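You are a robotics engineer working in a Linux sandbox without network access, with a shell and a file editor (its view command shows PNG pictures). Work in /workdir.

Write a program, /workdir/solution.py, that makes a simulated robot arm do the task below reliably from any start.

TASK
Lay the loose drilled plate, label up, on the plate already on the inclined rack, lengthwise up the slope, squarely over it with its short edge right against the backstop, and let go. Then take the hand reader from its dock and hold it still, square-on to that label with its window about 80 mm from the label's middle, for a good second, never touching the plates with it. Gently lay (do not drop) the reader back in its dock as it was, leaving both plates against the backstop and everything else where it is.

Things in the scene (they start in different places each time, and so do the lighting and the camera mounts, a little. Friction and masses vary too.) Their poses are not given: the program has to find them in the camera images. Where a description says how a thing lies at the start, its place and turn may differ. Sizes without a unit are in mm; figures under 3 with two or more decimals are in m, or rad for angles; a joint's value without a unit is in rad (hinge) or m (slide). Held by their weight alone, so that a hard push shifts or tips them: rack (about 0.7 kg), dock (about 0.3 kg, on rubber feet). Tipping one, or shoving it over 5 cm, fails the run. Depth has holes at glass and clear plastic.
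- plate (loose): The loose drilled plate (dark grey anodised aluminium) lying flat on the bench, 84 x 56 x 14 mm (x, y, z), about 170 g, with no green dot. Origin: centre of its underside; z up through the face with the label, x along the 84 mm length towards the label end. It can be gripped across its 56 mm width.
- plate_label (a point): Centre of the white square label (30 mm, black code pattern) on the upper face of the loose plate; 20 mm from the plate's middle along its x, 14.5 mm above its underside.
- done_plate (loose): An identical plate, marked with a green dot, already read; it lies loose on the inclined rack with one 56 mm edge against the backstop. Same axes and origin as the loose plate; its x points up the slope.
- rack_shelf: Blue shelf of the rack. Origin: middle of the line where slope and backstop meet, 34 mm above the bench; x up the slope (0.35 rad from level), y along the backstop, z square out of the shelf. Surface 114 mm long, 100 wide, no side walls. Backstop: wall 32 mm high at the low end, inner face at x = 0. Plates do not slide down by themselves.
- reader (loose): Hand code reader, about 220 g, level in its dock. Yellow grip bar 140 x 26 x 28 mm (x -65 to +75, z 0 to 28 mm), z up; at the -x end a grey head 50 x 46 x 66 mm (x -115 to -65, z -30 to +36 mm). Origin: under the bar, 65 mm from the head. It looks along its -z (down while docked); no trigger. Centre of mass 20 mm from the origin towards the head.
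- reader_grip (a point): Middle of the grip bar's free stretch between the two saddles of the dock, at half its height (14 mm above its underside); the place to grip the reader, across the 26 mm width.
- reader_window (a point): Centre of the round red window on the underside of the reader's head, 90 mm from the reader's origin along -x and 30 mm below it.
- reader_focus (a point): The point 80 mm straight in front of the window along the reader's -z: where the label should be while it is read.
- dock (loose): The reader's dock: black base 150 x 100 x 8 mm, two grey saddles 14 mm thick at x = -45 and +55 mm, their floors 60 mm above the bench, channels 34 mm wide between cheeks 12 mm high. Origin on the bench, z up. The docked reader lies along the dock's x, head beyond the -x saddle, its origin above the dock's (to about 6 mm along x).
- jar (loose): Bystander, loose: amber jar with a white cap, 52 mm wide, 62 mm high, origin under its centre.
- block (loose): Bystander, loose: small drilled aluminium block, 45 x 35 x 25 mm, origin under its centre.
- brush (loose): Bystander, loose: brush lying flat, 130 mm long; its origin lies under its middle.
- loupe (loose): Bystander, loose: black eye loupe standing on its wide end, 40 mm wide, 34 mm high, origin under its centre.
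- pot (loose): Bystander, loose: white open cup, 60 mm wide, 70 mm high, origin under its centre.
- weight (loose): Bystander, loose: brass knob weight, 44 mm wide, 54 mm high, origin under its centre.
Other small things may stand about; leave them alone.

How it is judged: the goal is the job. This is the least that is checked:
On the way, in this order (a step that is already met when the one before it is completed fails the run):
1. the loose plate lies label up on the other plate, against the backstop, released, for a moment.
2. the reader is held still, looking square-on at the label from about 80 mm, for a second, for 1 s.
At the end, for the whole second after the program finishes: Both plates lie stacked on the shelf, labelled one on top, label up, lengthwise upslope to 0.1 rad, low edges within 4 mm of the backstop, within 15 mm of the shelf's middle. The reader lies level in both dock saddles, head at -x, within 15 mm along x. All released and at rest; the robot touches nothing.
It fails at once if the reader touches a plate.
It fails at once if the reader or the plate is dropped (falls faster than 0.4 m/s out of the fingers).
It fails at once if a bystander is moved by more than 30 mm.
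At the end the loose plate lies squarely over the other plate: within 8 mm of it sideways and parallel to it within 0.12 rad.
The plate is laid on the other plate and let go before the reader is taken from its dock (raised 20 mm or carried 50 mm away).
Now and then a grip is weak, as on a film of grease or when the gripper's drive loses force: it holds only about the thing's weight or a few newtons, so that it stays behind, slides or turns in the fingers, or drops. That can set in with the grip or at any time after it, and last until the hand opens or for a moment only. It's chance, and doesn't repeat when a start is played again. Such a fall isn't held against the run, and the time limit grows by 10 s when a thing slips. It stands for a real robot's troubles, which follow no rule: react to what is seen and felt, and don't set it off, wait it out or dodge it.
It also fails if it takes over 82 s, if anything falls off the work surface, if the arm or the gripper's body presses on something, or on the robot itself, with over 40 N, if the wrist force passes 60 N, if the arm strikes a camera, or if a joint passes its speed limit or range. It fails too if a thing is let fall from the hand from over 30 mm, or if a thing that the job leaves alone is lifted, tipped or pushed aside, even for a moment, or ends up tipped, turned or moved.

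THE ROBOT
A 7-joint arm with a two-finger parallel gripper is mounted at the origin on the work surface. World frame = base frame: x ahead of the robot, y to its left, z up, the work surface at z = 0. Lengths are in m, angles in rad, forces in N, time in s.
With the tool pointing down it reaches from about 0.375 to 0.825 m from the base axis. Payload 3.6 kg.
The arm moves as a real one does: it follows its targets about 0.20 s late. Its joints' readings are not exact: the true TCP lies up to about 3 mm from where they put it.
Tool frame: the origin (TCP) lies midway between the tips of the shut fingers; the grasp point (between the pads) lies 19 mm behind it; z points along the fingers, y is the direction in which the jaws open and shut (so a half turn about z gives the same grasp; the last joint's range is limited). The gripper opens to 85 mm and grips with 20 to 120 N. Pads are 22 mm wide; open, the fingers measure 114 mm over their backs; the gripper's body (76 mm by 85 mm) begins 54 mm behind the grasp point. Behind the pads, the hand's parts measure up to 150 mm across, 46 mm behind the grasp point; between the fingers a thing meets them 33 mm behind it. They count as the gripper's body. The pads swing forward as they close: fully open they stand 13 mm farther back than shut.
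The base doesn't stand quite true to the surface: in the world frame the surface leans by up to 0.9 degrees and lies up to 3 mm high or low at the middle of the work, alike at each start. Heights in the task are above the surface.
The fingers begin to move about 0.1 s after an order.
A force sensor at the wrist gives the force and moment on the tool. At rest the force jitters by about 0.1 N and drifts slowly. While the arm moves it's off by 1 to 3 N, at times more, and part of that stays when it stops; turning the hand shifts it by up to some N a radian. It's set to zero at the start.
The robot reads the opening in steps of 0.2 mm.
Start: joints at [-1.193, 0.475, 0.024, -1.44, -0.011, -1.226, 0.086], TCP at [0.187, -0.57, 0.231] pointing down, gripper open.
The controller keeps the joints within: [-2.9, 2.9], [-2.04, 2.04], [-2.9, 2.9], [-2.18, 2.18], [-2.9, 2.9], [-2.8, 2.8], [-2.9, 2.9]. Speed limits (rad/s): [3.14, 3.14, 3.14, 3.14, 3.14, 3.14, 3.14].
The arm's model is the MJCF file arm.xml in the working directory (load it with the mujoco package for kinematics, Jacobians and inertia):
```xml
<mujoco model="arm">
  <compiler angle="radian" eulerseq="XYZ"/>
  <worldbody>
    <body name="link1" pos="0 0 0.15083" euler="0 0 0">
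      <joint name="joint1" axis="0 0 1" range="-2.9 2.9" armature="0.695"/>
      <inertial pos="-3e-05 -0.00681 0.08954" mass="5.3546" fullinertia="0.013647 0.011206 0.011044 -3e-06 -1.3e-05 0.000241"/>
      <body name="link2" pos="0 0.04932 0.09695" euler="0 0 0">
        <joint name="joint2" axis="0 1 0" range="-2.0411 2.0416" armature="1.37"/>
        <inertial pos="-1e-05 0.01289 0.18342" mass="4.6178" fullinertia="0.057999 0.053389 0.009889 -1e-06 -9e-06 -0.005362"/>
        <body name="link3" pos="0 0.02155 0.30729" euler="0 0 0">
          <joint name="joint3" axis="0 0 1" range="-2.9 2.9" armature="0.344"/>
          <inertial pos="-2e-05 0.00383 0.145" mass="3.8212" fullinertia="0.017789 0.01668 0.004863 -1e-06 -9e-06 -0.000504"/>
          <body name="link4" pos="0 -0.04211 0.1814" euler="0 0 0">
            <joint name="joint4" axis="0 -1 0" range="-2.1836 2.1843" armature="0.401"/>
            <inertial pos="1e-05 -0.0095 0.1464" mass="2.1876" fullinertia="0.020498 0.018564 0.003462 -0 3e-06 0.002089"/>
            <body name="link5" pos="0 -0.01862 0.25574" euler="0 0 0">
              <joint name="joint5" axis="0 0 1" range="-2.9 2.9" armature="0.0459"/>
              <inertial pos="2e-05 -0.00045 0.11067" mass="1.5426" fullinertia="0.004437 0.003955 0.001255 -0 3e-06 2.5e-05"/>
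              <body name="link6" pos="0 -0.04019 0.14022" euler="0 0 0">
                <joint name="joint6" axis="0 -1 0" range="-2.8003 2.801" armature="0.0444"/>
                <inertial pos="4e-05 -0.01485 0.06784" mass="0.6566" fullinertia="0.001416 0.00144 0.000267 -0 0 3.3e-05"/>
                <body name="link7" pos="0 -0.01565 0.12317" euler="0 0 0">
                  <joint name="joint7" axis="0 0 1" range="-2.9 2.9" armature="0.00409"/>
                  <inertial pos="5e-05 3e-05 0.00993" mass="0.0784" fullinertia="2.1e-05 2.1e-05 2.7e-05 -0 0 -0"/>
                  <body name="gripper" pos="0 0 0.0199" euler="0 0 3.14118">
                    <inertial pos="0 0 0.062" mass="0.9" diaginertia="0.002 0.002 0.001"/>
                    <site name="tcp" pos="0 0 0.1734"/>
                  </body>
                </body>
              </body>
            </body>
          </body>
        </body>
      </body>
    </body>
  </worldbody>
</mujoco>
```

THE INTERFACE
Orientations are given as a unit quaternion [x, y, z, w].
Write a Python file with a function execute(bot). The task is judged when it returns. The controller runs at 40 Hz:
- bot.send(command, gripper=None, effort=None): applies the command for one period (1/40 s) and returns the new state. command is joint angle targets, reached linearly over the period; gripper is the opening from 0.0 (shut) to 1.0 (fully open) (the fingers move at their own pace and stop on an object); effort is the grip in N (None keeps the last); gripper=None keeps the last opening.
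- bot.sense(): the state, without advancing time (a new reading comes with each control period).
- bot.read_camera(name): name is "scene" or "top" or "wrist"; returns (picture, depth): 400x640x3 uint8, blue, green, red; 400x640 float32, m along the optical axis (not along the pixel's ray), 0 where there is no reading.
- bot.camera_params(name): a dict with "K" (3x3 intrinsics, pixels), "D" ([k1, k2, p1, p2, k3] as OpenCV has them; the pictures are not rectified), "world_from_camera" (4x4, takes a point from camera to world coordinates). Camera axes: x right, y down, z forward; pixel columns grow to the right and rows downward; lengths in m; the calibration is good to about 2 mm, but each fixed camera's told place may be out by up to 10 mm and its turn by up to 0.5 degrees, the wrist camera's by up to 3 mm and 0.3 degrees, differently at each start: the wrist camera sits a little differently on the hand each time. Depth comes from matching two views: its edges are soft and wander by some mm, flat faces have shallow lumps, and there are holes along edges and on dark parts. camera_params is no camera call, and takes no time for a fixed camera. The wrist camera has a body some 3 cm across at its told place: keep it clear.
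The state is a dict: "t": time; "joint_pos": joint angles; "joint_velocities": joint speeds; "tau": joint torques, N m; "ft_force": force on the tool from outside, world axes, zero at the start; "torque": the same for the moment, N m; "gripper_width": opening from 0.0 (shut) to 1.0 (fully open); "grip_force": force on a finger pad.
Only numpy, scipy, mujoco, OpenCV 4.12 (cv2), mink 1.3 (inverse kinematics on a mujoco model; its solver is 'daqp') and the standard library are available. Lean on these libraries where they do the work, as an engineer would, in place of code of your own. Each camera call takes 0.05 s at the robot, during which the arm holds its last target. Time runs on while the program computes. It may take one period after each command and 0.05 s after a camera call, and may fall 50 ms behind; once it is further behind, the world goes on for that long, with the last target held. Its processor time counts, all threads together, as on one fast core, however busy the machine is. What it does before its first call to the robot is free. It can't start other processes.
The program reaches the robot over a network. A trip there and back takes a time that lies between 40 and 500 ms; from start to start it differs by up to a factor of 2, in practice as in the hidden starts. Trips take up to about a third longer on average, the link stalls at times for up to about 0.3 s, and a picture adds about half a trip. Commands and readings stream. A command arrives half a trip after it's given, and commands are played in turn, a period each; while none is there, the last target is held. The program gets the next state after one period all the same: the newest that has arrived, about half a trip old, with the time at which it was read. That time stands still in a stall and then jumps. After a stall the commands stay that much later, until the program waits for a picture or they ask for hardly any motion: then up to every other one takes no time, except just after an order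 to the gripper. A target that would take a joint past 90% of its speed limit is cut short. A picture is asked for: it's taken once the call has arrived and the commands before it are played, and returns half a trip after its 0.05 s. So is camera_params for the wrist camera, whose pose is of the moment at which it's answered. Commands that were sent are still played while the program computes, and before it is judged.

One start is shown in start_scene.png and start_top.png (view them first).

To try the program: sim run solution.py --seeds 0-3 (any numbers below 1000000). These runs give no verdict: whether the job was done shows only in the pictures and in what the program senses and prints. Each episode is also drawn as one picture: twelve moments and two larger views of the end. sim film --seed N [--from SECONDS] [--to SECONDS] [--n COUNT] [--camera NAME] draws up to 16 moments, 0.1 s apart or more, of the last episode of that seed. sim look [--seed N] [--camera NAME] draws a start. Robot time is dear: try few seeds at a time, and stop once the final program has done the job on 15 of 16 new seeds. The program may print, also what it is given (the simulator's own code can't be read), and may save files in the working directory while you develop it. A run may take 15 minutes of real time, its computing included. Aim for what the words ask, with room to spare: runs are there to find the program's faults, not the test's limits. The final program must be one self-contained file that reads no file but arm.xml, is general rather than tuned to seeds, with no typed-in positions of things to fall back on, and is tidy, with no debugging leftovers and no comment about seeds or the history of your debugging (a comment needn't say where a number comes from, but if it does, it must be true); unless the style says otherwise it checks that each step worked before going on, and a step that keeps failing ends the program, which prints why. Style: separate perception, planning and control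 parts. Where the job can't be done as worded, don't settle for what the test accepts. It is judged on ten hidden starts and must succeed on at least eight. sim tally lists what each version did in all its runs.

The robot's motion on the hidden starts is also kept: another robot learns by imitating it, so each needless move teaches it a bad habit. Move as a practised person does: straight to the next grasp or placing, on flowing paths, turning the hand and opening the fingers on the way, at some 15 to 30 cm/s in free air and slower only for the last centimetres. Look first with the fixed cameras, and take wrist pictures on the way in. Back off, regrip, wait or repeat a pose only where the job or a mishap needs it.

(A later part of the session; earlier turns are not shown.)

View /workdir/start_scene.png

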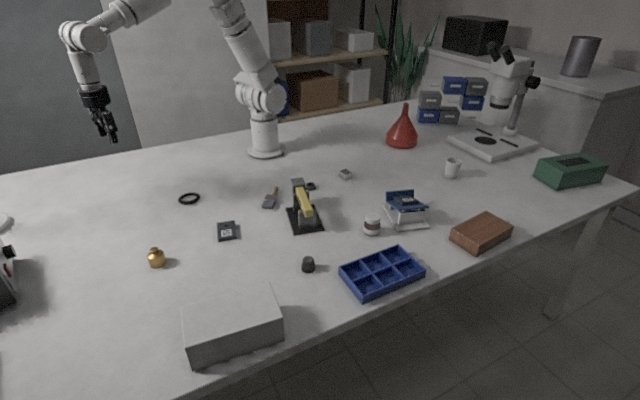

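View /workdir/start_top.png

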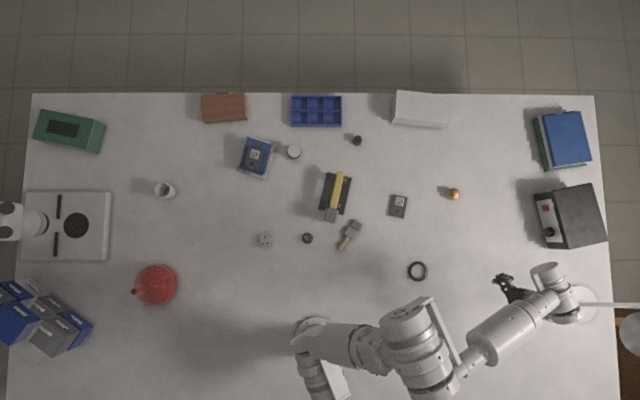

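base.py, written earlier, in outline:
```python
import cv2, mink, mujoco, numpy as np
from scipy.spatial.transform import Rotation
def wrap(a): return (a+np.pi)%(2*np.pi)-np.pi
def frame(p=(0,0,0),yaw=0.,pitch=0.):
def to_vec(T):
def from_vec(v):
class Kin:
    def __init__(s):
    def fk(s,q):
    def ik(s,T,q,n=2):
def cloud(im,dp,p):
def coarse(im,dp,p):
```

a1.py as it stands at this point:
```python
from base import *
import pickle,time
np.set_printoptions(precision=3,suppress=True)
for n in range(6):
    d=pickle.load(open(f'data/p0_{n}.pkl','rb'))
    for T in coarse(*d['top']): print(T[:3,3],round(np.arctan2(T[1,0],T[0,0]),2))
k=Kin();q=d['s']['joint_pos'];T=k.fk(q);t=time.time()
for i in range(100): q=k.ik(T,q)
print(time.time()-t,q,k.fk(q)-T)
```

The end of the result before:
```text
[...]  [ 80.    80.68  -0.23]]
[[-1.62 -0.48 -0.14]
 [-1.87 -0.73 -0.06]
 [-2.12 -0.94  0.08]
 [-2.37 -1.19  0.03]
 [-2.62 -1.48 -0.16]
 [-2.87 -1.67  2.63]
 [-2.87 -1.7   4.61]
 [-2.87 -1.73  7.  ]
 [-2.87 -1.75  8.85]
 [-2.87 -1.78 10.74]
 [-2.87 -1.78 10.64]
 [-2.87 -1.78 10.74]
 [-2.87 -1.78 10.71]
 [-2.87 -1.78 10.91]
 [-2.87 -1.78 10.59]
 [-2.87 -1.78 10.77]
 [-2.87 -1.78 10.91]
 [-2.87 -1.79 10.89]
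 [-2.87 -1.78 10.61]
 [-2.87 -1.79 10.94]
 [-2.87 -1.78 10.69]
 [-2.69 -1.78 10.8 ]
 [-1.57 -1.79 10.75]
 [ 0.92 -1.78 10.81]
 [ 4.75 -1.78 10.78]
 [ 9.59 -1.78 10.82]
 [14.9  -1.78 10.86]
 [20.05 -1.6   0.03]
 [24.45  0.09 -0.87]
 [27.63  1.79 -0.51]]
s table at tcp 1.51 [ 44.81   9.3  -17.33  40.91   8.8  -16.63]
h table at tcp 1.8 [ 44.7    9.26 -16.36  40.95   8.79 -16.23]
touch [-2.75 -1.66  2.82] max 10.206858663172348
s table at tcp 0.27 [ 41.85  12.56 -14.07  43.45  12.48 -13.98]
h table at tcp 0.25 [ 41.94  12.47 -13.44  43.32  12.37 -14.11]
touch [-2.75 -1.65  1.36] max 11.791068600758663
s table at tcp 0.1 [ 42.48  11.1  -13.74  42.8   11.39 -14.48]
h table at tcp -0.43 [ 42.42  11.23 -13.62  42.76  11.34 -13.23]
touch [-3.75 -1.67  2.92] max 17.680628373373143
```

```bash
cd /workdir; cat > a5.py <<'E'
from base import *
import pickle,glob
np.set_printoptions(precision=2,suppress=True,linewidth=200)
k=Kin()
for n,f in enumerate(glob.glob('data/p2_*')):
    L=pickle.load(open(f,'rb'))['log']
    print(np.array([k.fk(s['joint_pos'])[2,3]*1e3-80 for q,s in L[38:60]]))
    print(np.array([s['t'] for q,s in L[38:60]]))
    print(np.array([k.fk(s['joint_pos'])[2,3]*1e3-4 for q,s in L[98:122]]))
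E
python a5.py
```

```text
[24.02 16.86 12.2   9.28  7.62  5.56  3.61  2.69  2.47  2.11  1.78  1.46  1.42  1.32  1.19  1.09  0.99  0.89  0.8   0.71  0.68  0.62]
[1.28 1.32 1.36 1.38 1.4  1.43 1.46 1.48 1.49 1.51 1.53 1.58 1.59 1.62 1.65 1.68 1.7  1.73 1.75 1.77 1.78 1.8 ]
[ 7.89  5.96  4.3   3.36  2.18  1.08  0.54  0.23  0.07  0.03  0.04  0.04  0.04  0.02  0.03  0.01  0.01  0.01  0.01  0.    0.    0.01  0.   -0.  ]
[14.28 11.02  8.24  5.95  4.15  3.66  2.82  1.92  1.52  1.18  0.97  0.97  0.92  0.9   0.86  0.78  0.72  0.65  0.59  0.52  0.46  0.4 ]
[1.23 1.25 1.27 1.3  1.32 1.33 1.35 1.38 1.39 1.42 1.47 1.47 1.52 1.54 1.57 1.6  1.62 1.65 1.68 1.7  1.73 1.75]
[ 5.95  4.29  2.93  1.85  0.86  0.54  0.2  -0.03 -0.09 -0.08 -0.06 -0.08 -0.1  -0.08 -0.09 -0.1  -0.11 -0.1  -0.1  -0.11 -0.1  -0.1  -0.11 -0.11]
[11.45  8.66  7.04  4.43  3.44  2.64  1.41  1.09  0.98  0.92  0.91  0.9   0.88  0.84  0.8   0.72  0.66  0.62  0.55  0.46  0.41  0.35]
[1.37 1.39 1.41 1.44 1.46 1.48 1.52 1.54 1.56 1.58 1.6  1.63 1.66 1.68 1.71 1.74 1.77 1.78 1.81 1.84 1.87 1.89]
[11.7  10.09  6.56  4.82  3.36  2.18  1.3   0.68  0.3   0.09  0.02  0.03  0.04  0.02  0.01  0.02  0.02  0.01  0.    0.01  0.01 -0.    0.    0.  ]
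[34.04 16.6  13.03 11.95  9.05  5.93  4.11  3.13  1.97  1.    0.64  0.53  0.53  0.5   0.53  0.51  0.53  0.53  0.52  0.52  0.54  0.53]
[1.27 1.37 1.39 1.4  1.43 1.46 1.48 1.5  1.52 1.56 1.58 1.6  1.6  1.62 1.65 1.71 1.73 1.76 1.78 1.81 1.83 1.86]
[10.03 10.03  7.84  5.91  2.52  1.55  0.85  0.68  0.29  0.04  0.03  0.04  0.02  0.02  0.01  0.02  0.   -0.    0.   -0.   -0.01 -0.01 -0.   -0.01]
```

```bash
cd /workdir; cat > solution.py <<'E'
"""Stack the loose plate on the rack, read its label with the hand reader, dock the reader.

Parts: geometry, perception (pictures to poses), planning (poses to paths),
control (paths to joint targets, with guards) and the job that ties them together.
Poses are 4x4 matrices in the world frame; lengths are in m, angles in rad.
"""
from dataclasses import dataclass

import cv2
import mink
import mujoco
import numpy as np
from scipy.spatial import cKDTree
from scipy.spatial.transform import Rotation

cv2.setNumThreads(1)

PERIOD = 0.025
FULL_OPENING = 0.085

PLATE_LENGTH, PLATE_WIDTH, PLATE_THICKNESS = 0.084, 0.056, 0.014
LABEL_SIDE = 0.030
LABEL_CENTRE = (0.020, 0.0, 0.0145)
SHELF_SLOPE, SHELF_HEIGHT = 0.35, 0.034
BAR_WIDTH, BAR_HEIGHT, BAR_TAIL, BAR_NECK = 0.026, 0.028, 0.075, -0.065
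READER_FOCUS = (-0.090, 0.0, -0.110)
SADDLE_HEIGHT = 0.060


class Mishap(Exception):
    """A step did not work and may be tried again."""


class Lost(Mishap):
    """The held thing has left the fingers."""


class GiveUp(Exception):
    """The job cannot go on."""


# ------------------------------------------------------------------ geometry

def pose(x=0.0, y=0.0, z=0.0, yaw=0.0, rise=0.0):
    """A frame turned by yaw about z, its x axis then raised by rise."""
    T = np.eye(4)
    T[:3, :3] = Rotation.from_euler("ZY", [yaw, -rise]).as_matrix()
    T[:3, 3] = x, y, z
    return T


def pose_from_axes(origin, x_axis, z_axis):
    z = unit(z_axis)
    x = unit(x_axis - z * (x_axis @ z))
    T = np.eye(4)
    T[:3] = np.column_stack([x, np.cross(z, x), z, origin])
    return T


def shifted(T, offset):
    """T moved by an offset given in world axes."""
    return pose(*offset) @ T


def unit(v):
    return v / np.linalg.norm(v)


def wrap(angle):
    return (angle + np.pi) % (2 * np.pi) - np.pi


def transform(T, points):
    return np.asarray(points) @ T[:3, :3].T + T[:3, 3]


def local(T, points):
    return (np.asarray(points) - T[:3, 3]) @ T[:3, :3]


def difference(A, B):
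    """B seen from A: its offset and its rotation vector."""
    return local(A, B[:3, 3]), Rotation.from_matrix(A[:3, :3].T @ B[:3, :3]).as_rotvec()


def distance(A, B):
    return np.linalg.norm(A[:3, 3] - B[:3, 3])


def describe(offset, turn):
    return f"{np.round(offset * 1000, 1)} mm, {np.round(turn, 3)} rad"


inv = np.linalg.inv
FINGERS_DOWN = np.diag([1.0, -1.0, -1.0, 1.0])


# ---------------------------------------------------------------- perception

class Lens:
    def __init__(self, params):
        self.K, self.D = np.asarray(params["K"]), np.asarray(params["D"])
        pixels = np.dstack(np.meshgrid(np.arange(640.0), np.arange(400.0))).astype(np.float32)
        flat = cv2.undistortPoints(pixels.reshape(-1, 1, 2), self.K, self.D).reshape(400, 640, 2)
        self.rays = np.dstack([flat, np.ones((400, 640), np.float32)])


class View:
    """One picture with its depth, placed in the world."""

    def __init__(self, lens, camera, image, depth):
        self.lens, self.camera, self.image, self.depth = lens, camera, image, depth
        self.valid = depth > 0
        self.grey = cv2.cvtColor(image, cv2.COLOR_BGR2GRAY)
        self.points = cv2.transform(lens.rays * depth[..., None], camera[:3])

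    def pixels(self, points):
        seen = local(self.camera, points.reshape(-1, 3))
        uv = cv2.projectPoints(seen, np.zeros(3), np.zeros(3), self.lens.K, self.lens.D)[0]
        return uv.reshape(points.shape[:-1] + (2,)).astype(np.float32)

    def sample(self, channel, points, mode=cv2.INTER_NEAREST):
        """Values of an image-shaped array where a 2D grid of world points appears."""
        return cv2.remap(channel, self.pixels(points), None, mode)

    def surface(self, T, xs, ys, z):
        """Where the depth finds a surface, in the frame T, when aimed at a grid at height z."""
        grid = transform(T, np.dstack([*np.meshgrid(xs, ys), np.full((len(ys), len(xs)), z)]))
        return local(T, self.sample(self.points, grid)[self.sample(self.depth, grid) > 0])

    def on_plane(self, u, v, origin, normal):
        """Where the rays of some pixels meet a plane."""
        rays, eye = self.lens.rays[v, u] @ self.camera[:3, :3].T, self.camera[:3, 3]
        return eye + rays * (((origin - eye) @ normal) / (rays @ normal))[:, None]


def fit_plane(points, towards, bands=(0.003, 0.0015)):
    """Point and normal of the plane through most of the points, facing a given place."""
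    inliers = points = np.asarray(points, float)
    for band in (*bands, 0.0):
        centre = inliers.mean(0)
        normal = np.linalg.eigh(np.cov(inliers.T))[1][:, 0]
        gaps = (points - centre) @ normal
        gaps = np.abs(gaps - np.median(gaps))
        inliers = points[gaps <= max(band, np.median(gaps))]
    return centre, normal * np.sign(normal @ (towards - centre))


def blobs(mask, least):
    """The connected parts of a mask with at least so many pixels, largest first."""
    _, labels, stats, _ = cv2.connectedComponentsWithStats(mask.astype(np.uint8))
    areas = stats[1:, cv2.CC_STAT_AREA]
    return [labels == i + 1 for i in np.argsort(-areas) if areas[i] >= least]


def morph(mask, operation, size):
    return cv2.morphologyEx(mask.astype(np.uint8), operation, np.ones((size, size), np.uint8)) > 0


def rectangle(xy):
    """Centre, length, width and heading of the tightest rectangle round some points."""
    centre, (a, b), angle = cv2.minAreaRect((xy * 1000).astype(np.float32))
    return np.array(centre) / 1000, max(a, b) / 1000, min(a, b) / 1000, np.radians(angle + 90 * (b > a))


class Survey:
    """Rough poses and obstacle heights from a fixed camera."""

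    def __init__(self, view):
        self.points = P = view.points
        radius = np.hypot(P[..., 0], P[..., 1])
        self.area = view.valid & (radius > 0.3) & (radius < 0.88) & (P[..., 0] > 0.1)
        centre, normal = fit_plane(P[self.area & (np.abs(P[..., 2]) < 0.03)][::7],
                                   view.camera[:3, 3], (0.008, 0.004))
        self.height = (P - centre.astype(np.float32)) @ normal.astype(np.float32)
        bench_colour = np.median(view.image[self.between(-0.004, 0.004)][::7], axis=0)
        self.blue, self.green, self.red = cv2.split(view.image / bench_colour.astype(np.float32))

    def between(self, low, high):
        return self.area & (self.height > low) & (self.height < high)

    def obstacles(self):
        """x, y and height of everything that stands on the bench."""
        standing = morph(self.between(0.012, 0.15), cv2.MORPH_OPEN, 2)
        standing &= self.area
        return np.column_stack([self.points[standing][:, :2], self.height[standing]])

    def plate(self):
        """The low dark patch that is most like a plate in size; its lighter end has the label."""
        found = []
        for blob in blobs(morph(self.between(0.007, 0.022), cv2.MORPH_OPEN, 3), 100):
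            xy, shade = self.points[blob][:, :2], self.green[blob]
            centre, length, width, yaw = rectangle(xy)
            misfit = abs(length - PLATE_LENGTH) + abs(width - PLATE_WIDTH)
            if misfit < 0.035 and np.percentile(shade, 30) < 0.75:
                along = (xy - centre) @ [np.cos(yaw), np.sin(yaw)]
                across = (xy - centre) @ [-np.sin(yaw), np.cos(yaw)]
                ends = [shade[np.hypot(along - x, across) < 0.015].mean()
                        for x in (LABEL_CENTRE[0], -LABEL_CENTRE[0])]
                found.append((misfit, pose(*centre, 0.0, yaw + np.pi * (ends[1] > ends[0]))))
        return min(found, key=lambda item: item[0])[1] if found else None

    def shelf(self):
        """The raised blue patch that slopes like the shelf."""
        raised = self.between(0.028, 0.095)
        for blob in blobs(morph(raised & (self.blue > 1.3 * self.red), cv2.MORPH_CLOSE, 5), 150):
            points = self.points[blob & raised]
            centre, length, width, yaw = rectangle(points[:, :2])
            slope = np.linalg.lstsq(np.c_[points[:, :2], np.ones(len(points))], points[:, 2], rcond=None)[0]
            if 0.08 < width <= length < 0.15 and np.hypot(*slope[:2]) > 0.12:
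                yaw += np.round((np.arctan2(slope[1], slope[0]) - yaw) / (np.pi / 2)) * np.pi / 2
                return pose(*centre, SHELF_HEIGHT, yaw) @ pose(x=-0.046, rise=SHELF_SLOPE)
        return None

    def reader(self, low, high):
        """The long yellow patch in a band of heights; the head is what sticks out at one end."""
        band = self.between(low, high)
        for blob in blobs(band & (np.minimum(self.green, self.red) > 1.45 * self.blue), 60):
            xy = self.points[blob][:, :2]
            centre, length, _, _ = rectangle(xy)
            if not 0.11 < length < 0.17:
                continue
            top = np.median(self.height[blob])
            axis = np.linalg.eigh(np.cov(xy.T))[1][:, 1]
            near = self.points[self.between(top - 0.01, top + 0.05)][:, :2] - centre
            along = near[np.abs(near @ [-axis[1], axis[0]]) < 0.025] @ axis
            if np.sum(np.abs(along - 0.095) < 0.02) > np.sum(np.abs(along + 0.095) < 0.02):
                axis = -axis
            origin = centre - axis * (BAR_TAIL + BAR_NECK) / 2
            return pose(*origin, top - BAR_HEIGHT, np.arctan2(axis[1], axis[0]))
        return None


def mount_error(view, tool):
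    """How far the wrist camera misplaces things, in tool axes, judged by the fully open pads."""
    x, y, z = local(tool, view.points[view.valid & (view.depth < 0.17)]).T
    pads = (z < 0) & (z > -0.045) & (np.abs(y) > 0.030) & (np.abs(y) < 0.052)
    readings = []
    for pad in (pads & (y < 0), pads & (y > 0)):
        inner = pad & (np.abs(x) < 0.006) & (z < -0.02)
        front = pad & (x > 0.005)
        flank = front & (np.abs(y) > 0.045) & (z < -0.02)
        if min(inner.sum(), flank.sum()) < 30:
            return np.zeros(3)
        readings.append([np.median(x[flank]), np.median(y[inner]), np.percentile(z[front], 98)])
    pad_corner = [0.0105, 0.0, -0.016]  # as soft-edged depth shows it
    return np.clip(np.mean(readings, axis=0) - pad_corner, -0.004, 0.004)


def label_squares(view):
    """Rough frames, up to quarter turns, of the light squares of a label's size."""
    light = cv2.adaptiveThreshold(cv2.GaussianBlur(view.grey, (3, 3), 0), 255,
                                  cv2.ADAPTIVE_THRESH_MEAN_C, cv2.THRESH_BINARY, 31, -8)
    contours, tree = cv2.findContours(light, cv2.RETR_CCOMP, cv2.CHAIN_APPROX_NONE)
    for i, contour in enumerate(contours):
        if len(contour) < 60 or tree[0, i, 2] < 0:
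            continue
        hull = cv2.convexHull(contour)
        corners = cv2.approxPolyDP(hull, 0.04 * cv2.arcLength(hull, True), True)
        if len(corners) != 4 or cv2.contourArea(contour) < 0.85 * cv2.contourArea(hull):
            continue
        inside = (cv2.fillConvexPoly(np.zeros_like(light), hull, 1) > 0) & view.valid
        if inside.sum() < 100:
            continue
        centre, normal = fit_plane(view.points[inside], view.camera[:3, 3])
        outline = view.on_plane(contour[:, 0, 0], contour[:, 0, 1], centre, normal)
        plane = pose_from_axes(centre, outline[0] - centre, normal)
        middle, length, width, yaw = rectangle(local(plane, outline)[:, :2])
        if LABEL_SIDE - 0.004 < width <= length < LABEL_SIDE + 0.004:
            yield plane @ pose(*middle, yaw=yaw)


def centre_on_label(view, label):
    """Slide and turn a label frame in its plane until it fits the four white-to-dark edges."""
    along = np.linspace(-0.012, 0.012, 13)
    outward = LABEL_SIDE / 2 + np.linspace(-0.002, 0.002, 17)
    grid = np.dstack([*np.meshgrid(outward, along), np.zeros((len(along), len(outward)))])
    grey = view.grey.astype(np.float32)
    shift, turn = np.zeros(3), 0.0
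    for quarter in range(4):
        side = pose(yaw=quarter * np.pi / 2)
        fall = -np.diff(view.sample(grey, transform(label @ side, grid), cv2.INTER_LINEAR), axis=1)
        weight = np.maximum(fall, 1e-3) ** 2
        edge = weight @ ((outward[1:] + outward[:-1]) / 2) / weight.sum(1)
        slope, offset = np.polyfit(along, edge, 1)
        shift += side[:3, 0] * offset / 2
        turn -= slope / 4
    return label @ pose(*shift, yaw=turn)


def find_plates(view):
    """Poses of the plates whose label is in full view."""
    xs, ys = np.linspace(-0.037, 0.037, 30), np.linspace(-0.023, 0.023, 20)
    from_label = inv(pose(*LABEL_CENTRE))

    def top_face(plate):
        points = view.surface(plate, xs, ys, PLATE_THICKNESS)
        return points, points[:, 2] - PLATE_THICKNESS

    def support(plate):
        rise = top_face(plate)[1]
        return np.sum(np.abs(rise) < 0.003) - 2 * np.sum(rise < -0.006)

    plates = []
    for square in label_squares(view):
        plate = max((square @ pose(yaw=k * np.pi / 2) @ from_label for k in range(4)), key=support)
        if support(plate) < 0.2 * len(xs) * len(ys):
            continue
        points, rise = top_face(plate)
        on_label = (np.abs(points[:, :2] - LABEL_CENTRE[:2]) < LABEL_SIDE / 2).all(1)
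        points[on_label, 2] -= LABEL_CENTRE[2] - PLATE_THICKNESS
        centre, normal = fit_plane(transform(plate, points[np.abs(rise) < 0.003]), view.camera[:3, 3])
        middle = transform(plate, LABEL_CENTRE)
        middle += normal * ((centre - middle) @ normal + LABEL_CENTRE[2] - PLATE_THICKNESS)
        label = pose_from_axes(middle, plate[:3, 0], normal)
        plates.append(centre_on_label(view, centre_on_label(view, label)) @ from_label)
    return plates


def has_green_dot(view, plate):
    xs, ys = np.linspace(-0.040, 0.0, 21), np.linspace(-0.024, 0.024, 25)
    grid = np.dstack([*np.meshgrid(xs, ys), np.full((len(ys), len(xs)), PLATE_THICKNESS)])
    blue, green, red = cv2.split(view.sample(view.image, transform(plate, grid)).astype(float))
    return np.sum(green > 1.2 * np.maximum(blue, red) + 4) >= 4


def find_reader(view, tailward=None):
    """Pose of the reader from the face of its yellow bar that is turned to the camera.

    Without the rough direction of the tail, the head has to be in view.
    """
    hsv = cv2.cvtColor(cv2.GaussianBlur(view.image, (3, 3), 0), cv2.COLOR_BGR2HSV)
    for blob in blobs(morph(cv2.inRange(hsv, (19, 70, 45), (36, 255, 255)), cv2.MORPH_OPEN, 3), 800):
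        core = view.points[morph(blob, cv2.MORPH_ERODE, 9) & view.valid][::3]
        if len(core) < 100:
            continue
        centre, normal = fit_plane(core, view.camera[:3, 3], (0.004, 0.002, 0.0015))
        face = pose_from_axes(centre, np.linalg.eigh(np.cov(core.T))[1][:, 2], normal)
        points = local(face, view.points[blob & view.valid])
        middle, length, width, yaw = rectangle(points[np.abs(points[:, 2]) < 0.004, :2])
        if length < 0.055 or abs(width - BAR_WIDTH) > 0.007:
            continue
        face = face @ pose(*middle, yaw=yaw)
        if tailward is None:
            heads = [np.sum(view.surface(face, side * (length / 2 + np.linspace(0.008, 0.04, 8)),
                                         np.linspace(-0.015, 0.015, 8), 0.008)[:, 2] > -0.002)
                     for side in (1, -1)]
            if max(heads) < 10:
                continue
            backwards = heads[0] > heads[1]
        else:
            backwards = face[:3, 0] @ tailward < 0
        face = face @ pose(yaw=np.pi * backwards)
        return centre_on_bar(view, blob, face, length) @ pose(-BAR_TAIL, 0.0, -BAR_HEIGHT)
    return None


def centre_on_bar(view, blob, face, length):
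    """Fit a frame on the bar's face to its colour outline, and move it to the tail end."""
    v, u = np.nonzero(blob)
    outline = local(face, view.on_plane(u, v, face[:3, 3], face[:3, 2]))
    solid = local(face, view.points[v, u])
    outline = outline[~view.valid[v, u] | (solid[:, 2] > -0.006)]
    stations = np.linspace(max(-length / 2 + 0.012, length / 2 - 0.12), length / 2 - 0.012, 12)
    slices = [(x, outline[np.abs(outline[:, 0] - x) < 0.003, 1]) for x in stations]
    middles = np.array([(x, np.percentile(ys, [2, 98]).mean()) for x, ys in slices if len(ys)])
    slope, offset = np.polyfit(*middles.T, 1)
    return face @ pose(y=offset, yaw=slope) @ pose(x=np.percentile(outline[:, 0], 99.7))


class Eyes:
    """Takes the pictures and keeps the wrist camera's place on the hand."""

    def __init__(self, bot, arm):
        self.bot, self.arm = bot, arm
        self.top = bot.camera_params("top")
        self.top_lens = Lens(self.top)
        wrist = bot.camera_params("wrist")
        self.wrist_lens = Lens(wrist)
        self.mount = inv(arm.tool()) @ wrist["world_from_camera"]
        self.mount[:3, 3] -= mount_error(self.wrist(), arm.tool())

    def survey(self):
        return Survey(View(self.top_lens, np.asarray(self.top["world_from_camera"]),
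                           *self.bot.read_camera("top")))

    def wrist(self):
        image, depth = self.bot.read_camera("wrist")
        self.arm.refresh()
        return View(self.wrist_lens, self.arm.tool() @ self.mount, image, depth)


# ------------------------------------------------------------------ planning

TRAVEL, APPROACH, CAREFUL = 0.28, 0.16, 0.05  # m/s
TURN_RATE = 1.3  # rad/s
INNER_REACH = 0.44


@dataclass(frozen=True)
class Grip:
    """How a thing is held, and the room that the hand then needs."""
    width: float
    opening: float
    effort: float
    lead_in: float  # length of the straight way in and out
    radius: float  # of hand and thing, round the TCP
    hang: float  # of the thing, below the TCP


EMPTY_HAND = Grip(0.0, 0.0, 0.0, 0.0, radius=0.085, hang=0.0)
PLATE_GRIP = Grip(PLATE_WIDTH, 0.076, 70.0, 0.030, radius=0.085, hang=0.010)
READER_GRIP = Grip(BAR_WIDTH, 0.052, 80.0, 0.050, radius=0.130, hang=0.030)

# The pads cover the reader's grip point and reach from there towards its centre of mass.
READER_GRASP = pose(-0.005, 0.0, BAR_HEIGHT / 2 - 0.019) @ FINGERS_DOWN
PLATE_LOOK = pose(z=0.090)
READER_LOOK = pose(z=0.100)
STACK_LOOK = pose(x=-0.022, z=0.100)  # the lower label shows past the held plate's end
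DOCK_LOOK = pose(z=0.050)


def plate_grasp(lean):
    """The tool in the plate's frame, leaning towards the label, the pads just clear of the underside."""
    pad_setback, pad_half_width, gap = 0.0035, 0.011, 0.0025
    return pose(z=gap - pad_setback + pad_half_width * np.sin(lean), rise=-lean) @ FINGERS_DOWN


def to_vector(T, near_yaw=None):
    """A tool pose as position, tilt and yaw; by default the yaw that leaves the last joint in range."""
    R = (T @ FINGERS_DOWN)[:3, :3]
    axis = np.cross([0.0, 0.0, 1.0], R[:, 2])
    tilt = axis / np.sinc(np.arccos(np.clip(R[2, 2], -1, 1)) / np.pi)
    level = Rotation.from_rotvec(-tilt).as_matrix() @ R
    if near_yaw is None:
        near_yaw = np.arctan2(T[1, 3], T[0, 3])
    return np.r_[T[:3, 3], tilt[:2], near_yaw + wrap(np.arctan2(level[1, 0], level[0, 0]) - near_yaw)]


def from_vector(v):
    T = np.eye(4)
    T[:3, :3] = (Rotation.from_rotvec([v[3], v[4], 0]) * Rotation.from_rotvec([0, 0, v[5]])).as_matrix()
    T[:3, 3] = v[:3]
    return T @ FINGERS_DOWN


class Kinematics:
    def __init__(self):
        model = mujoco.MjModel.from_xml_path("arm.xml")
        self.range = model.jnt_range[:, 1]
        self.configuration = mink.Configuration(model)
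        self.reach = mink.FrameTask("tcp", "site", position_cost=1.0, orientation_cost=0.3)
        self.elbow_up = mink.PostureTask(model, cost=0.002 * np.array([0, 0, 1, 0, 1, 0, 0]))
        self.elbow_up.set_target(np.zeros(7))
        self.limits = [mink.ConfigurationLimit(model, min_distance_from_limits=0.04)]

    def forward(self, q):
        self.configuration.update(q)
        return self.configuration.get_transform_frame_to_world("tcp", "site").as_matrix()

    def inverse(self, T, q, steps=2):
        self.configuration.update(q)
        self.reach.set_target(mink.SE3.from_matrix(T))
        for _ in range(steps):
            velocity = mink.solve_ik(self.configuration, [self.reach, self.elbow_up], PERIOD, "daqp",
                                     damping=1e-4, limits=self.limits)
            self.configuration.integrate_inplace(velocity, PERIOD)
        return self.configuration.q.copy()

    def is_comfortable(self, T):
        """Whether the arm reaches T with its elbow neither folded up nor stretched out."""
        v = to_vector(T)
        heading = np.arctan2(v[1], v[0])
        seed = np.array([heading, 0.5, 0.0, -1.5, 0.0, -1.1, np.clip(heading - v[5], -2.7, 2.7)])
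        q = self.inverse(T, seed, 10)
        return distance(self.forward(q), T) < 0.001 and 0.3 < -q[3] < self.range[3] - 0.10


def choose_plate_grasp(kinematics, done):
    """The least lean of the hand with which the arm can lay the plate on the lower one."""
    stack = done @ pose(z=PLATE_THICKNESS)
    for lean in (0.0, 0.1, 0.2, 0.3):
        grasp = plate_grasp(lean)
        if all(kinematics.is_comfortable(T @ grasp) for T in (stack, stack @ STACK_LOOK)):
            break
    return grasp


class Path:
    """A chain of straight legs of the tool, played as one flowing motion."""

    def __init__(self, start):
        self.knots, self.times = [start], [0.0]

    def add(self, v, speed):
        last = self.knots[-1]
        swing = wrap(np.arctan2(v[1], v[0]) - np.arctan2(last[1], last[0]))
        turn = max(abs(v[5] - last[5] - swing), 2 * np.linalg.norm(v[3:5] - last[3:5]))
        self.times.append(self.times[-1] + max(np.linalg.norm(v[:3] - last[:3]) / speed,
                                               turn / TURN_RATE, 1e-4))
        self.knots.append(v)
        return self

    def to(self, T, speed):
        return self.add(to_vector(T, self.knots[-1][5]), speed)

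    def back(self, offset, speed=APPROACH):
        """Move by an offset in world axes without turning."""
        return self.add(self.knots[-1] + np.r_[offset, 0, 0, 0], speed)

    def travel(self, T, obstacles, grip, margin=0.035):
        """The shortest way to T that passes over the obstacles and round the robot's base."""
        start, goal = self.knots[-1], to_vector(T)
        share = np.linspace(0, 1, 30)
        line = start + share[:, None] * (goal - start)
        radius = np.hypot(line[:, 0], line[:, 1])
        line[:, :2] *= np.maximum(1, min(INNER_REACH, radius[0], radius[-1]) / radius)[:, None]
        nearby = cKDTree(obstacles[:, :2]).query_ball_point(line[:, :2], grip.radius)
        floor = np.array([obstacles[i, 2].max(initial=0.0) for i in nearby]) + grip.hang + margin
        line[:, 2] = taut_over(np.maximum(line[:, 2], floor))
        route = np.vstack([start, line, goal])
        length = np.cumsum(np.r_[0, np.linalg.norm(np.diff(route[:, :3], axis=0), axis=1) + 1e-9])
        route[:, 3:] = start[3:] + (length / length[-1])[:, None] * (goal - start)[3:]
        for v in route[1:]:
            self.add(v, TRAVEL)
        return self

    def samples(self, blend=0.45):
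        """One pose vector a period, with the corners and the changes of speed rounded off."""
        window = np.hanning(int(blend / PERIOD) + 2)[1:-1]
        steps = int(np.ceil(self.times[-1] / PERIOD))
        times = np.arange(2 - len(window), steps + len(window)) * self.times[-1] / steps
        return np.column_stack([np.convolve(np.interp(times, self.times, column), window / window.sum(), "valid")
                                for column in np.transpose(self.knots)])


def taut_over(heights):
    """The heights of a string pulled tight over a profile."""
    posts = []
    for i, h in enumerate(heights):
        while len(posts) > 1 and h > np.polyval(np.polyfit(posts[-2:], heights[posts[-2:]], 1), i):
            posts.pop()
        posts.append(i)
    return np.interp(np.arange(len(heights)), posts, heights[posts])


# ------------------------------------------------------------------- control

class Arm:
    """Streams joint targets, and watches the wrist force and the grip meanwhile."""

    LEAD = 0.09  # s by which the targets run ahead, against the arm's lag
    JOINT_STEP = 2.0 * PERIOD
    BUMP = 18.0  # N
    TOUCH = 1.0  # N

    def __init__(self, bot, kinematics):
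        self.bot, self.kinematics = bot, kinematics
        self.state = bot.sense()
        self.q = np.array(self.state["joint_pos"])
        self.vector = to_vector(self.tool())
        self.forces = [np.array(self.state["ft_force"])]
        self.holding = None
        self.lost_at = None

    def refresh(self):
        self.state = self.bot.sense()

    def tool(self):
        return self.kinematics.forward(self.state["joint_pos"])

    def width(self):
        return self.state["gripper_width"] * FULL_OPENING

    def force(self, periods=2):
        return np.mean(self.forces[-periods:], axis=0)

    def path(self):
        return Path(self.vector)

    def send(self, q, opening=None, effort=None):
        limit = self.kinematics.range - 0.02
        target = np.clip(q + (q - self.q) * self.LEAD / PERIOD, -limit, limit)
        self.q = q
        self.state = self.bot.send(target, None if opening is None else opening / FULL_OPENING, effort)
        self.forces.append(np.array(self.state["ft_force"]))

    def step(self, vector, opening=None):
        """Advance to a nearby pose, taking more than one period if a joint would be too fast."""
        target = from_vector(vector)
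        q = self.kinematics.inverse(target, self.q)
        if distance(self.kinematics.forward(q), target) > 0.02:
            raise GiveUp(f"the arm cannot reach {np.round(vector[:3], 3)}")
        periods = max(1, int(np.ceil(np.abs(q - self.q).max() / self.JOINT_STEP)))
        for between in np.linspace(self.q, q, periods + 1)[1:]:
            self.send(between, opening)
        self.vector = vector

    def stay(self):
        """Make the present pose the target, which takes the pressure off a contact."""
        self.q = np.array(self.state["joint_pos"])
        self.vector = to_vector(self.tool(), self.vector[5])
        self.send(self.q)

    def grip_is_empty(self):
        return self.holding is not None and self.width() < self.holding.width - 0.008

    def check_grip(self, rest_of_path=()):
        """If the held thing is gone, brake along the path and say so."""
        if not self.grip_is_empty():
            return
        opening, self.holding, self.lost_at = self.holding.opening, None, self.tool()
        if len(rest_of_path):
            for index in np.cumsum(np.linspace(1, 0, 10)) - 1:
                self.step(np.array([np.interp(index, np.arange(len(rest_of_path)), column)
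                                    for column in rest_of_path.T]), opening)
        self.send(self.q, opening)
        self.settle()
        raise Lost("it slipped out of the fingers")

    def move(self, path, opening=None, settle=True):
        before = self.force(4)
        samples = path.samples()
        for i, vector in enumerate(samples):
            self.step(vector, opening if i == 0 else None)
            self.check_grip(samples[i + 1:])
            if np.linalg.norm(self.force() - before) > self.BUMP:
                self.stay()
                raise Mishap("the hand met something on its way")
        if settle:
            self.settle()

    def settle(self):
        """Hold the target until the arm has caught up with it."""
        target = self.kinematics.forward(self.q)
        for _ in range(40):
            self.send(self.q)
            self.check_grip()
            offset, turn = difference(target, self.tool())
            if np.linalg.norm(offset) < 0.001 and np.linalg.norm(turn) < 0.004:
                return

    def wait(self, seconds):
        for _ in range(round(seconds / PERIOD)):
            self.send(self.q)
            self.check_grip()

    def touch(self, direction, expected, beyond):
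        """Creep along a direction until something pushes back; returns how far the tool went."""
        start, origin, before = self.vector, self.kinematics.forward(self.q)[:3, 3], self.force(3)
        progress, patience = 0.0, 16
        while patience:
            gap = max(0.0, expected - progress if progress < expected else progress - expected - 0.002)
            progress = min(expected + beyond, progress + min(0.003 + 4.0 * gap, 0.015) * PERIOD)
            patience -= progress == expected + beyond
            self.step(start + np.r_[direction * progress, 0, 0, 0])
            self.check_grip()
            if (before - self.force()) @ direction > self.TOUCH:
                progress = (self.tool()[:3, 3] - origin) @ direction
                self.q = self.kinematics.inverse(from_vector(start + np.r_[direction * progress, 0, 0, 0]), self.q)
                self.step(start + np.r_[direction * progress, 0, 0, 0])
                return progress
        return None

    def close(self, grip):
        self.send(self.q, 0.0, grip.effort)
        widths = []
        for _ in range(60):
            self.send(self.q)
            widths.append(self.width())
            stopped = len(widths) > 4 and np.ptp(widths[-4:]) < 0.0005 and widths[-1] < grip.opening - 0.004
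            if stopped or widths[-1] < grip.width - 0.008:
                break
        if abs(self.width() - grip.width) > 0.005:
            found = self.width()
            self.open(grip.opening)
            raise Mishap(f"the fingers closed to {found * 1000:.0f} mm")
        self.holding = grip

    def open(self, opening):
        self.holding = None
        self.send(self.q, opening)
        for _ in range(60):
            self.send(self.q)
            if self.width() > opening - 0.004:
                return
        raise GiveUp("the fingers do not open")


# ------------------------------------------------------------------- the job

UP = np.array([0.0, 0.0, 1.0])


class Job:
    TRIES = 4

    def __init__(self, bot, kinematics):
        self.arm = Arm(bot, kinematics)
        self.eyes = Eyes(bot, self.arm)
        for _ in range(self.TRIES):
            survey = self.eyes.survey()
            self.plate, shelf, self.reader = survey.plate(), survey.shelf(), survey.reader(0.065, 0.11)
            if not any(T is None for T in (self.plate, shelf, self.reader)):
                break
        else:
            raise GiveUp("the top camera does not show plate, rack and reader")
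        self.reader[2, 3] = SADDLE_HEIGHT
        self.done = shelf @ pose(x=PLATE_LENGTH / 2)
        self.obstacles = survey.obstacles()
        self.plate_grasp = choose_plate_grasp(kinematics, self.done)
        self.pickup = None  # where the plate first lay
        self.docked = None  # where the reader first lay
        self.in_hand = None  # the held thing in the tool frame
        self.exit = np.zeros(3)  # the straight way out from where the hand is
        self.label_read = False

    def report(self, text):
        print(f"{self.arm.state['t']:5.1f} s  {text}")

    def run(self):
        self.insist(self.stack_plate, "stack the plate")
        self.insist(self.use_reader, "read the label and dock the reader")
        self.arm.move(self.arm.path().back(self.exit * 1.5))
        self.report("done")

    def insist(self, step, what):
        for _ in range(self.TRIES):
            try:
                return step()
            except Mishap as mishap:
                self.report(f"trying to {what}: {mishap}")
        raise GiveUp(f"could not {what} in {self.TRIES} tries")

    # Moves shared by both things

    def go(self, tool, opening=None):
        """Leave the present place straight, then travel to a pose."""
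        path = self.arm.path().back(self.exit)
        self.exit = np.zeros(3)
        self.arm.move(path.travel(tool, self.obstacles, self.arm.holding or EMPTY_HAND), opening)

    def take(self, thing, grasp, grip):
        """Close in on a thing along its own z axis and grip it."""
        self.exit = thing[:3, 2] * grip.lead_in
        path = self.arm.path().to(thing @ pose(z=grip.lead_in) @ grasp, APPROACH)
        self.arm.move(path.to(thing @ pose(z=0.008) @ grasp, APPROACH).to(thing @ grasp, CAREFUL), settle=True)
        self.arm.close(grip)
        self.in_hand = inv(grasp)

    def search(self, find, from_above, last_seen, opening):
        """Look for a thing from where the hand is, then from higher up, then with the top camera."""
        found = find(self.eyes.wrist())
        if found is None:
            place = last_seen[:3, 3] if self.arm.lost_at is None else self.arm.lost_at[:3, 3]
            yaw = self.arm.vector[5]
            self.go(pose(*place[:2], 0.21, yaw) @ FINGERS_DOWN, opening)
            found = find(self.eyes.wrist())
        if found is None:
            heading = np.arctan2(place[1], place[0])
            self.go(pose(yaw=heading - np.copysign(0.8, heading)) @ pose(INNER_REACH, 0.0, 0.25) @ FINGERS_DOWN)
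            found = from_above(self.eyes.survey())
        self.arm.lost_at = None
        return found

    # The plate

    def stack_plate(self):
        if self.arm.holding is None:
            self.take_plate()
        self.lay_plate()

    def loose_plate(self, view):
        plates = [T for T in find_plates(view) if not has_green_dot(view, T)]
        return max(plates, key=lambda T: T[2, 3], default=None)

    def take_plate(self):
        if self.arm.lost_at is not None:
            found = self.search(self.loose_plate, Survey.plate, self.plate, PLATE_GRIP.opening)
            if found is None:
                raise GiveUp("the plate is nowhere to be seen with its label up")
            self.plate = found
        self.go(self.plate @ PLATE_LOOK @ self.plate_grasp, PLATE_GRIP.opening)
        plate = self.loose_plate(self.eyes.wrist())
        if plate is None:
            self.arm.lost_at = self.plate
            raise Mishap("its label is not in view")
        if self.pickup is None:
            self.pickup = plate
            self.correct_survey(plate[:3, 3] - self.plate[:3, 3])
        self.plate = plate
        self.take(plate, self.plate_grasp, PLATE_GRIP)

    def correct_survey(self, error):
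        """What the top camera got wrong about the plate it got wrong about the rest as well."""
        if np.linalg.norm(error) < 0.035:
            self.done, self.reader = shifted(self.done, error), shifted(self.reader, error)
            self.obstacles += error

    def lay_plate(self):
        arm = self.arm
        self.go(self.done @ pose(z=PLATE_THICKNESS) @ STACK_LOOK @ inv(self.in_hand))
        plates = find_plates(self.eyes.wrist())
        held = [T for T in plates if distance(T, arm.tool()) < 0.05]
        lower = [T for T in plates if distance(T, self.done) < 0.04]
        if not held:
            self.put_plate_back()
            raise Mishap("it has turned in the fingers")
        self.in_hand = inv(arm.tool()) @ held[0]
        self.report(f"plate in hand, off by {describe(*difference(inv(self.plate_grasp), self.in_hand))}")
        if not lower:
            raise Mishap("the lower plate's label is not in view")
        self.done = lower[0]

        stack, hand = self.done @ pose(z=PLATE_THICKNESS), inv(self.in_hand)
        upslope, normal = stack[:3, 0], stack[:3, 2]
        gap, air = 0.003, 0.002
        self.plate, self.exit = stack, normal * PLATE_GRIP.lead_in
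        arm.move(arm.path().to(stack @ pose(0.009, 0.0, 0.035) @ hand, APPROACH)
                 .to(stack @ pose(0.005, 0.0, 0.012) @ hand, APPROACH)
                 .to(stack @ pose(gap, 0.0, air) @ hand, CAREFUL))
        arm.wait(0.1)
        slid = arm.touch(-upslope, gap, 0.004)
        sunk = arm.touch(-normal, air, 0.004)
        arm.open(PLATE_GRIP.opening)
        self.report(f"touches {slid} {sunk}")

        plate = self.loose_plate(self.eyes.wrist())
        if plate is None:
            arm.lost_at = stack
            raise Mishap("it is not on the stack")
        self.plate = plate
        offset, turn = difference(stack, plate)
        self.report(f"plate laid, off the lower one by {describe(offset, turn)}")
        if offset[0] > 0.002 or np.abs(offset).max() > 0.004 or np.abs(turn).max() > 0.04:
            raise Mishap("it does not lie squarely against the backstop")

    def put_plate_back(self):
        """Set a plate whose pose in the hand is unknown down where it came from."""
        self.go(self.pickup @ pose(z=PLATE_LENGTH) @ self.plate_grasp)
        self.arm.touch(-UP, 0.0, PLATE_LENGTH)
        self.arm.open(PLATE_GRIP.opening)
        self.plate, self.exit = self.pickup, UP * PLATE_GRIP.lead_in

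    # The reader

    def use_reader(self):
        if self.arm.holding is None:
            self.take_reader()
        if not self.label_read:
            self.read_label()
        self.dock_reader()

    def take_reader(self):
        if self.arm.lost_at is not None:
            found = self.search(find_reader, lambda survey: survey.reader(0.012, 0.11),
                                self.reader, READER_GRIP.opening)
            if found is None:
                raise GiveUp("the reader is nowhere to be seen")
            self.reader = found
        self.go(self.reader @ READER_LOOK @ READER_GRASP, READER_GRIP.opening)
        reader = find_reader(self.eyes.wrist(), self.reader[:3, 0])
        if reader is None:
            self.arm.lost_at = self.reader
            raise Mishap("the reader is not in view")
        if self.docked is None:
            self.docked = reader = pose_from_axes(reader[:3, 3], reader[:3, 0], UP)
        self.reader = reader
        self.take(reader, READER_GRASP, READER_GRIP)

    def see_reader_in_hand(self):
        """Measure how the reader sits between the jaws, which leave it free to slide and to pitch."""
        reader = find_reader(self.eyes.wrist(), self.arm.tool()[:3, 0])
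        self.arm.check_grip()
        if reader is None:
            raise Mishap("the reader's bar is not in view")
        seen = inv(self.arm.tool()) @ reader
        tailward = seen[:3, 0] * [1, 0, 1]
        self.in_hand = pose_from_axes(seen[:3, 3], tailward, np.cross(tailward, [0, -1, 0]))
        self.report(f"reader in hand, off by {describe(*difference(inv(READER_GRASP), seen))}")

    def read_label(self):
        arm, focus = self.arm, pose(*READER_FOCUS)
        label = self.plate @ pose(*LABEL_CENTRE)

        def aim():
            return label @ inv(focus) @ inv(self.in_hand)

        def on_target():
            self.see_reader_in_hand()
            offset, turn = difference(label, arm.tool() @ self.in_hand @ focus)
            self.report(f"reader's focus off the label by {describe(offset, turn)}")
            return np.linalg.norm(offset) < 0.005 and np.linalg.norm(turn) < 0.04

        self.go(aim())
        for _ in range(self.TRIES):
            if on_target():
                arm.wait(1.1)
                if on_target():
                    self.label_read = True
                    return
            arm.move(arm.path().to(aim(), APPROACH))
        raise Mishap("the reader does not stay on the label")

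    def dock_reader(self):
        arm, air = self.arm, 0.003
        self.go(self.docked @ DOCK_LOOK @ inv(self.in_hand))
        self.see_reader_in_hand()
        hand = inv(self.in_hand)
        self.reader, self.exit = self.docked, UP * READER_GRIP.lead_in
        arm.move(arm.path().to(self.docked @ pose(z=0.022) @ hand, APPROACH)
                 .to(self.docked @ pose(z=air) @ hand, CAREFUL))
        arm.wait(0.1)
        sunk = arm.touch(-UP, air, 0.006)
        self.report(f"touch {sunk}")
        arm.open(READER_GRIP.opening)

        reader = find_reader(self.eyes.wrist(), self.docked[:3, 0])
        if reader is None:
            arm.lost_at = self.docked
            raise Mishap("the reader is not in its dock")
        self.reader = reader
        offset, turn = difference(self.docked, reader)
        self.report(f"reader laid, off its first place by {describe(offset, turn)}")
        if np.any(np.abs(offset) > [0.007, 0.007, 0.004]) or np.any(np.abs(turn) > [0.12, 0.04, 0.09]):
            raise Mishap("the reader does not lie in both saddles")


def execute(bot):
    kinematics = Kinematics()
    try:
        Job(bot, kinematics).run()
    except GiveUp as reason:
        print(f"stopped: {reason}")
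E
cat > t1.py <<'E'
from solution import *
import pickle,time,glob
np.set_printoptions(precision=4,suppress=True,linewidth=160)
k=Kinematics()
def show(T): return None if T is None else (T[:3,3]*1e3).round(1).tolist()+Rotation.from_matrix(T[:3,:3]).as_euler('ZYX').round(3).tolist()
for n in range(6):
    d=pickle.load(open(f'data/p0_{n}.pkl','rb'));im,dp,p=d['top'];t=time.time();L=Lens(p);t1=time.time()
    s=Survey(View(L,p['world_from_camera'],im,dp));r=(s.plate(),s.shelf(),s.reader(.065,.11));o=s.obstacles();t2=time.time()
    g=choose_plate_grasp(k,r[1]@pose(.042))
    print(*map(show,r),len(o),round(g[0,2],2),round(t1-t,3),round(t2-t1,3),round(time.time()-t2,3))
for f in glob.glob('data/p1_*'):
    d=pickle.load(open(f,'rb'));L=Lens(d['pics'][0][3])
    for name,im,dp,p,s in d['pics']:
        t=time.time();v=View(L,p['world_from_camera'],im,dp)
        if name=='start': print(mount_error(v,k.forward(s['joint_pos']))*1e3,time.time()-t);continue
        P=find_plates(v);t1=time.time();r=find_reader(v)
        print(name,[(show(T),has_green_dot(v,T)) for T in P],show(r),round(t1-t,3),round(time.time()-t1,3))
E
python t1.py
```

```text
[492.5, 423.2, 0.0, -1.935, 0.0, 0.0] [587.1, -13.5, 34.0, 0.309, -0.35, 0.0] [449.6, -287.2, 57.0, -0.029, 0.0, 0.0] 4395 0.0 0.022 0.027 0.003
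[472.1, 359.7, 0.0, -1.536, 0.0, 0.0] [492.7, -36.7, 34.0, 0.036, -0.35, 0.0] None 4276 0.0 0.021 0.018 0.003
[636.7, -310.1, 0.0, 2.424, 0.0, 0.0] [501.4, 328.7, 34.0, -0.239, -0.35, 0.0] [614.1, 89.8, 58.6, -0.314, 0.0, 0.0] 4095 0.0 0.021 0.022 0.004
[553.2, 198.7, 0.0, -1.171, 0.0, 0.0] [506.0, -316.4, 34.0, -0.391, -0.35, 0.0] [678.6, -26.9, 59.5, 0.165, 0.0, 0.0] 4501 0.0 0.023 0.018 0.003
[607.5, -217.6, 0.0, -1.4, 0.0, 0.0] [542.3, 318.1, 34.0, -0.278, -0.35, -0.0] [548.8, -47.6, 58.2, -0.199, 0.0, 0.0] 4197 0.0 0.021 0.016 0.003
[632.0, -33.7, 0.0, 2.347, 0.0, 0.0] [513.3, -205.1, 34.0, -0.202, -0.35, 0.0] [614.8, 263.5, 56.7, -0.307, 0.0, 0.0] 4446 0.0 0.021 0.018 0.003
[-1.5225 -1.8938 -1.1543] 0.0031702518463134766
plate [([498.3, 407.6, -4.1, -1.727, -0.005, -0.006], np.False_)] None 0.009 0.002
plate [([498.5, 407.2, -4.0, -1.729, -0.008, -0.004], np.False_)] None 0.008 0.002
rack [([623.1, -18.8, 44.8, 0.315, -0.341, -0.001], np.False_)] None 0.008 0.002
rack [([623.0, -18.4, 45.0, 0.316, -0.337, -0.001], np.False_)] None 0.008 0.002
reader [] [452.8, -300.8, 60.0, -0.054, 0.007, -0.005] 0.006 0.008
reader [] [453.0, -300.5, 60.1, -0.054, 0.009, 0.001] 0.008 0.01
[-1.9274  0.4173 -0.951 ] 0.006687164306640625
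plate [([629.0, -313.5, -0.9, 2.507, -0.008, 0.003], np.False_)] None 0.012 0.003
plate [([627.8, -316.0, -1.2, 2.503, -0.003, 0.003], np.False_)] None 0.011 0.002
rack [([525.0, 313.6, 43.7, -0.284, -0.341, -0.013], np.True_)] [524.5, 107.2, 57.0, -0.323, 0.002, -0.103] 0.009 0.007
rack [([525.0, 313.8, 43.9, -0.287, -0.344, -0.011], np.True_)] None 0.008 0.002
reader [] [600.5, 80.6, 57.7, -0.316, 0.008, -0.005] 0.006 0.008
reader [] [600.4, 80.1, 57.6, -0.318, 0.008, -0.009] 0.007 0.009
[-1.2352  1.0854 -1.9234] 0.003515005111694336
plate [([541.3, 197.9, -1.3, -1.108, 0.0, -0.004], np.False_)] None 0.009 0.002
plate [([540.6, 198.8, -1.6, -1.105, 0.003, -0.003], np.False_)] None 0.01 0.002
rack [([533.3, -329.6, 48.4, -0.342, -0.345, 0.003], np.True_)] None 0.01 0.004
rack [([533.0, -330.0, 48.3, -0.335, -0.344, 0.001], np.True_)] None 0.01 0.004
reader [([540.1, 195.1, 1.3, -1.104, 0.009, -0.009], np.False_)] [670.3, -34.1, 59.3, 0.147, 0.01, -0.002] 0.013 0.008
reader [] [670.6, -33.5, 59.1, 0.144, 0.01, 0.006] 0.007 0.009
```

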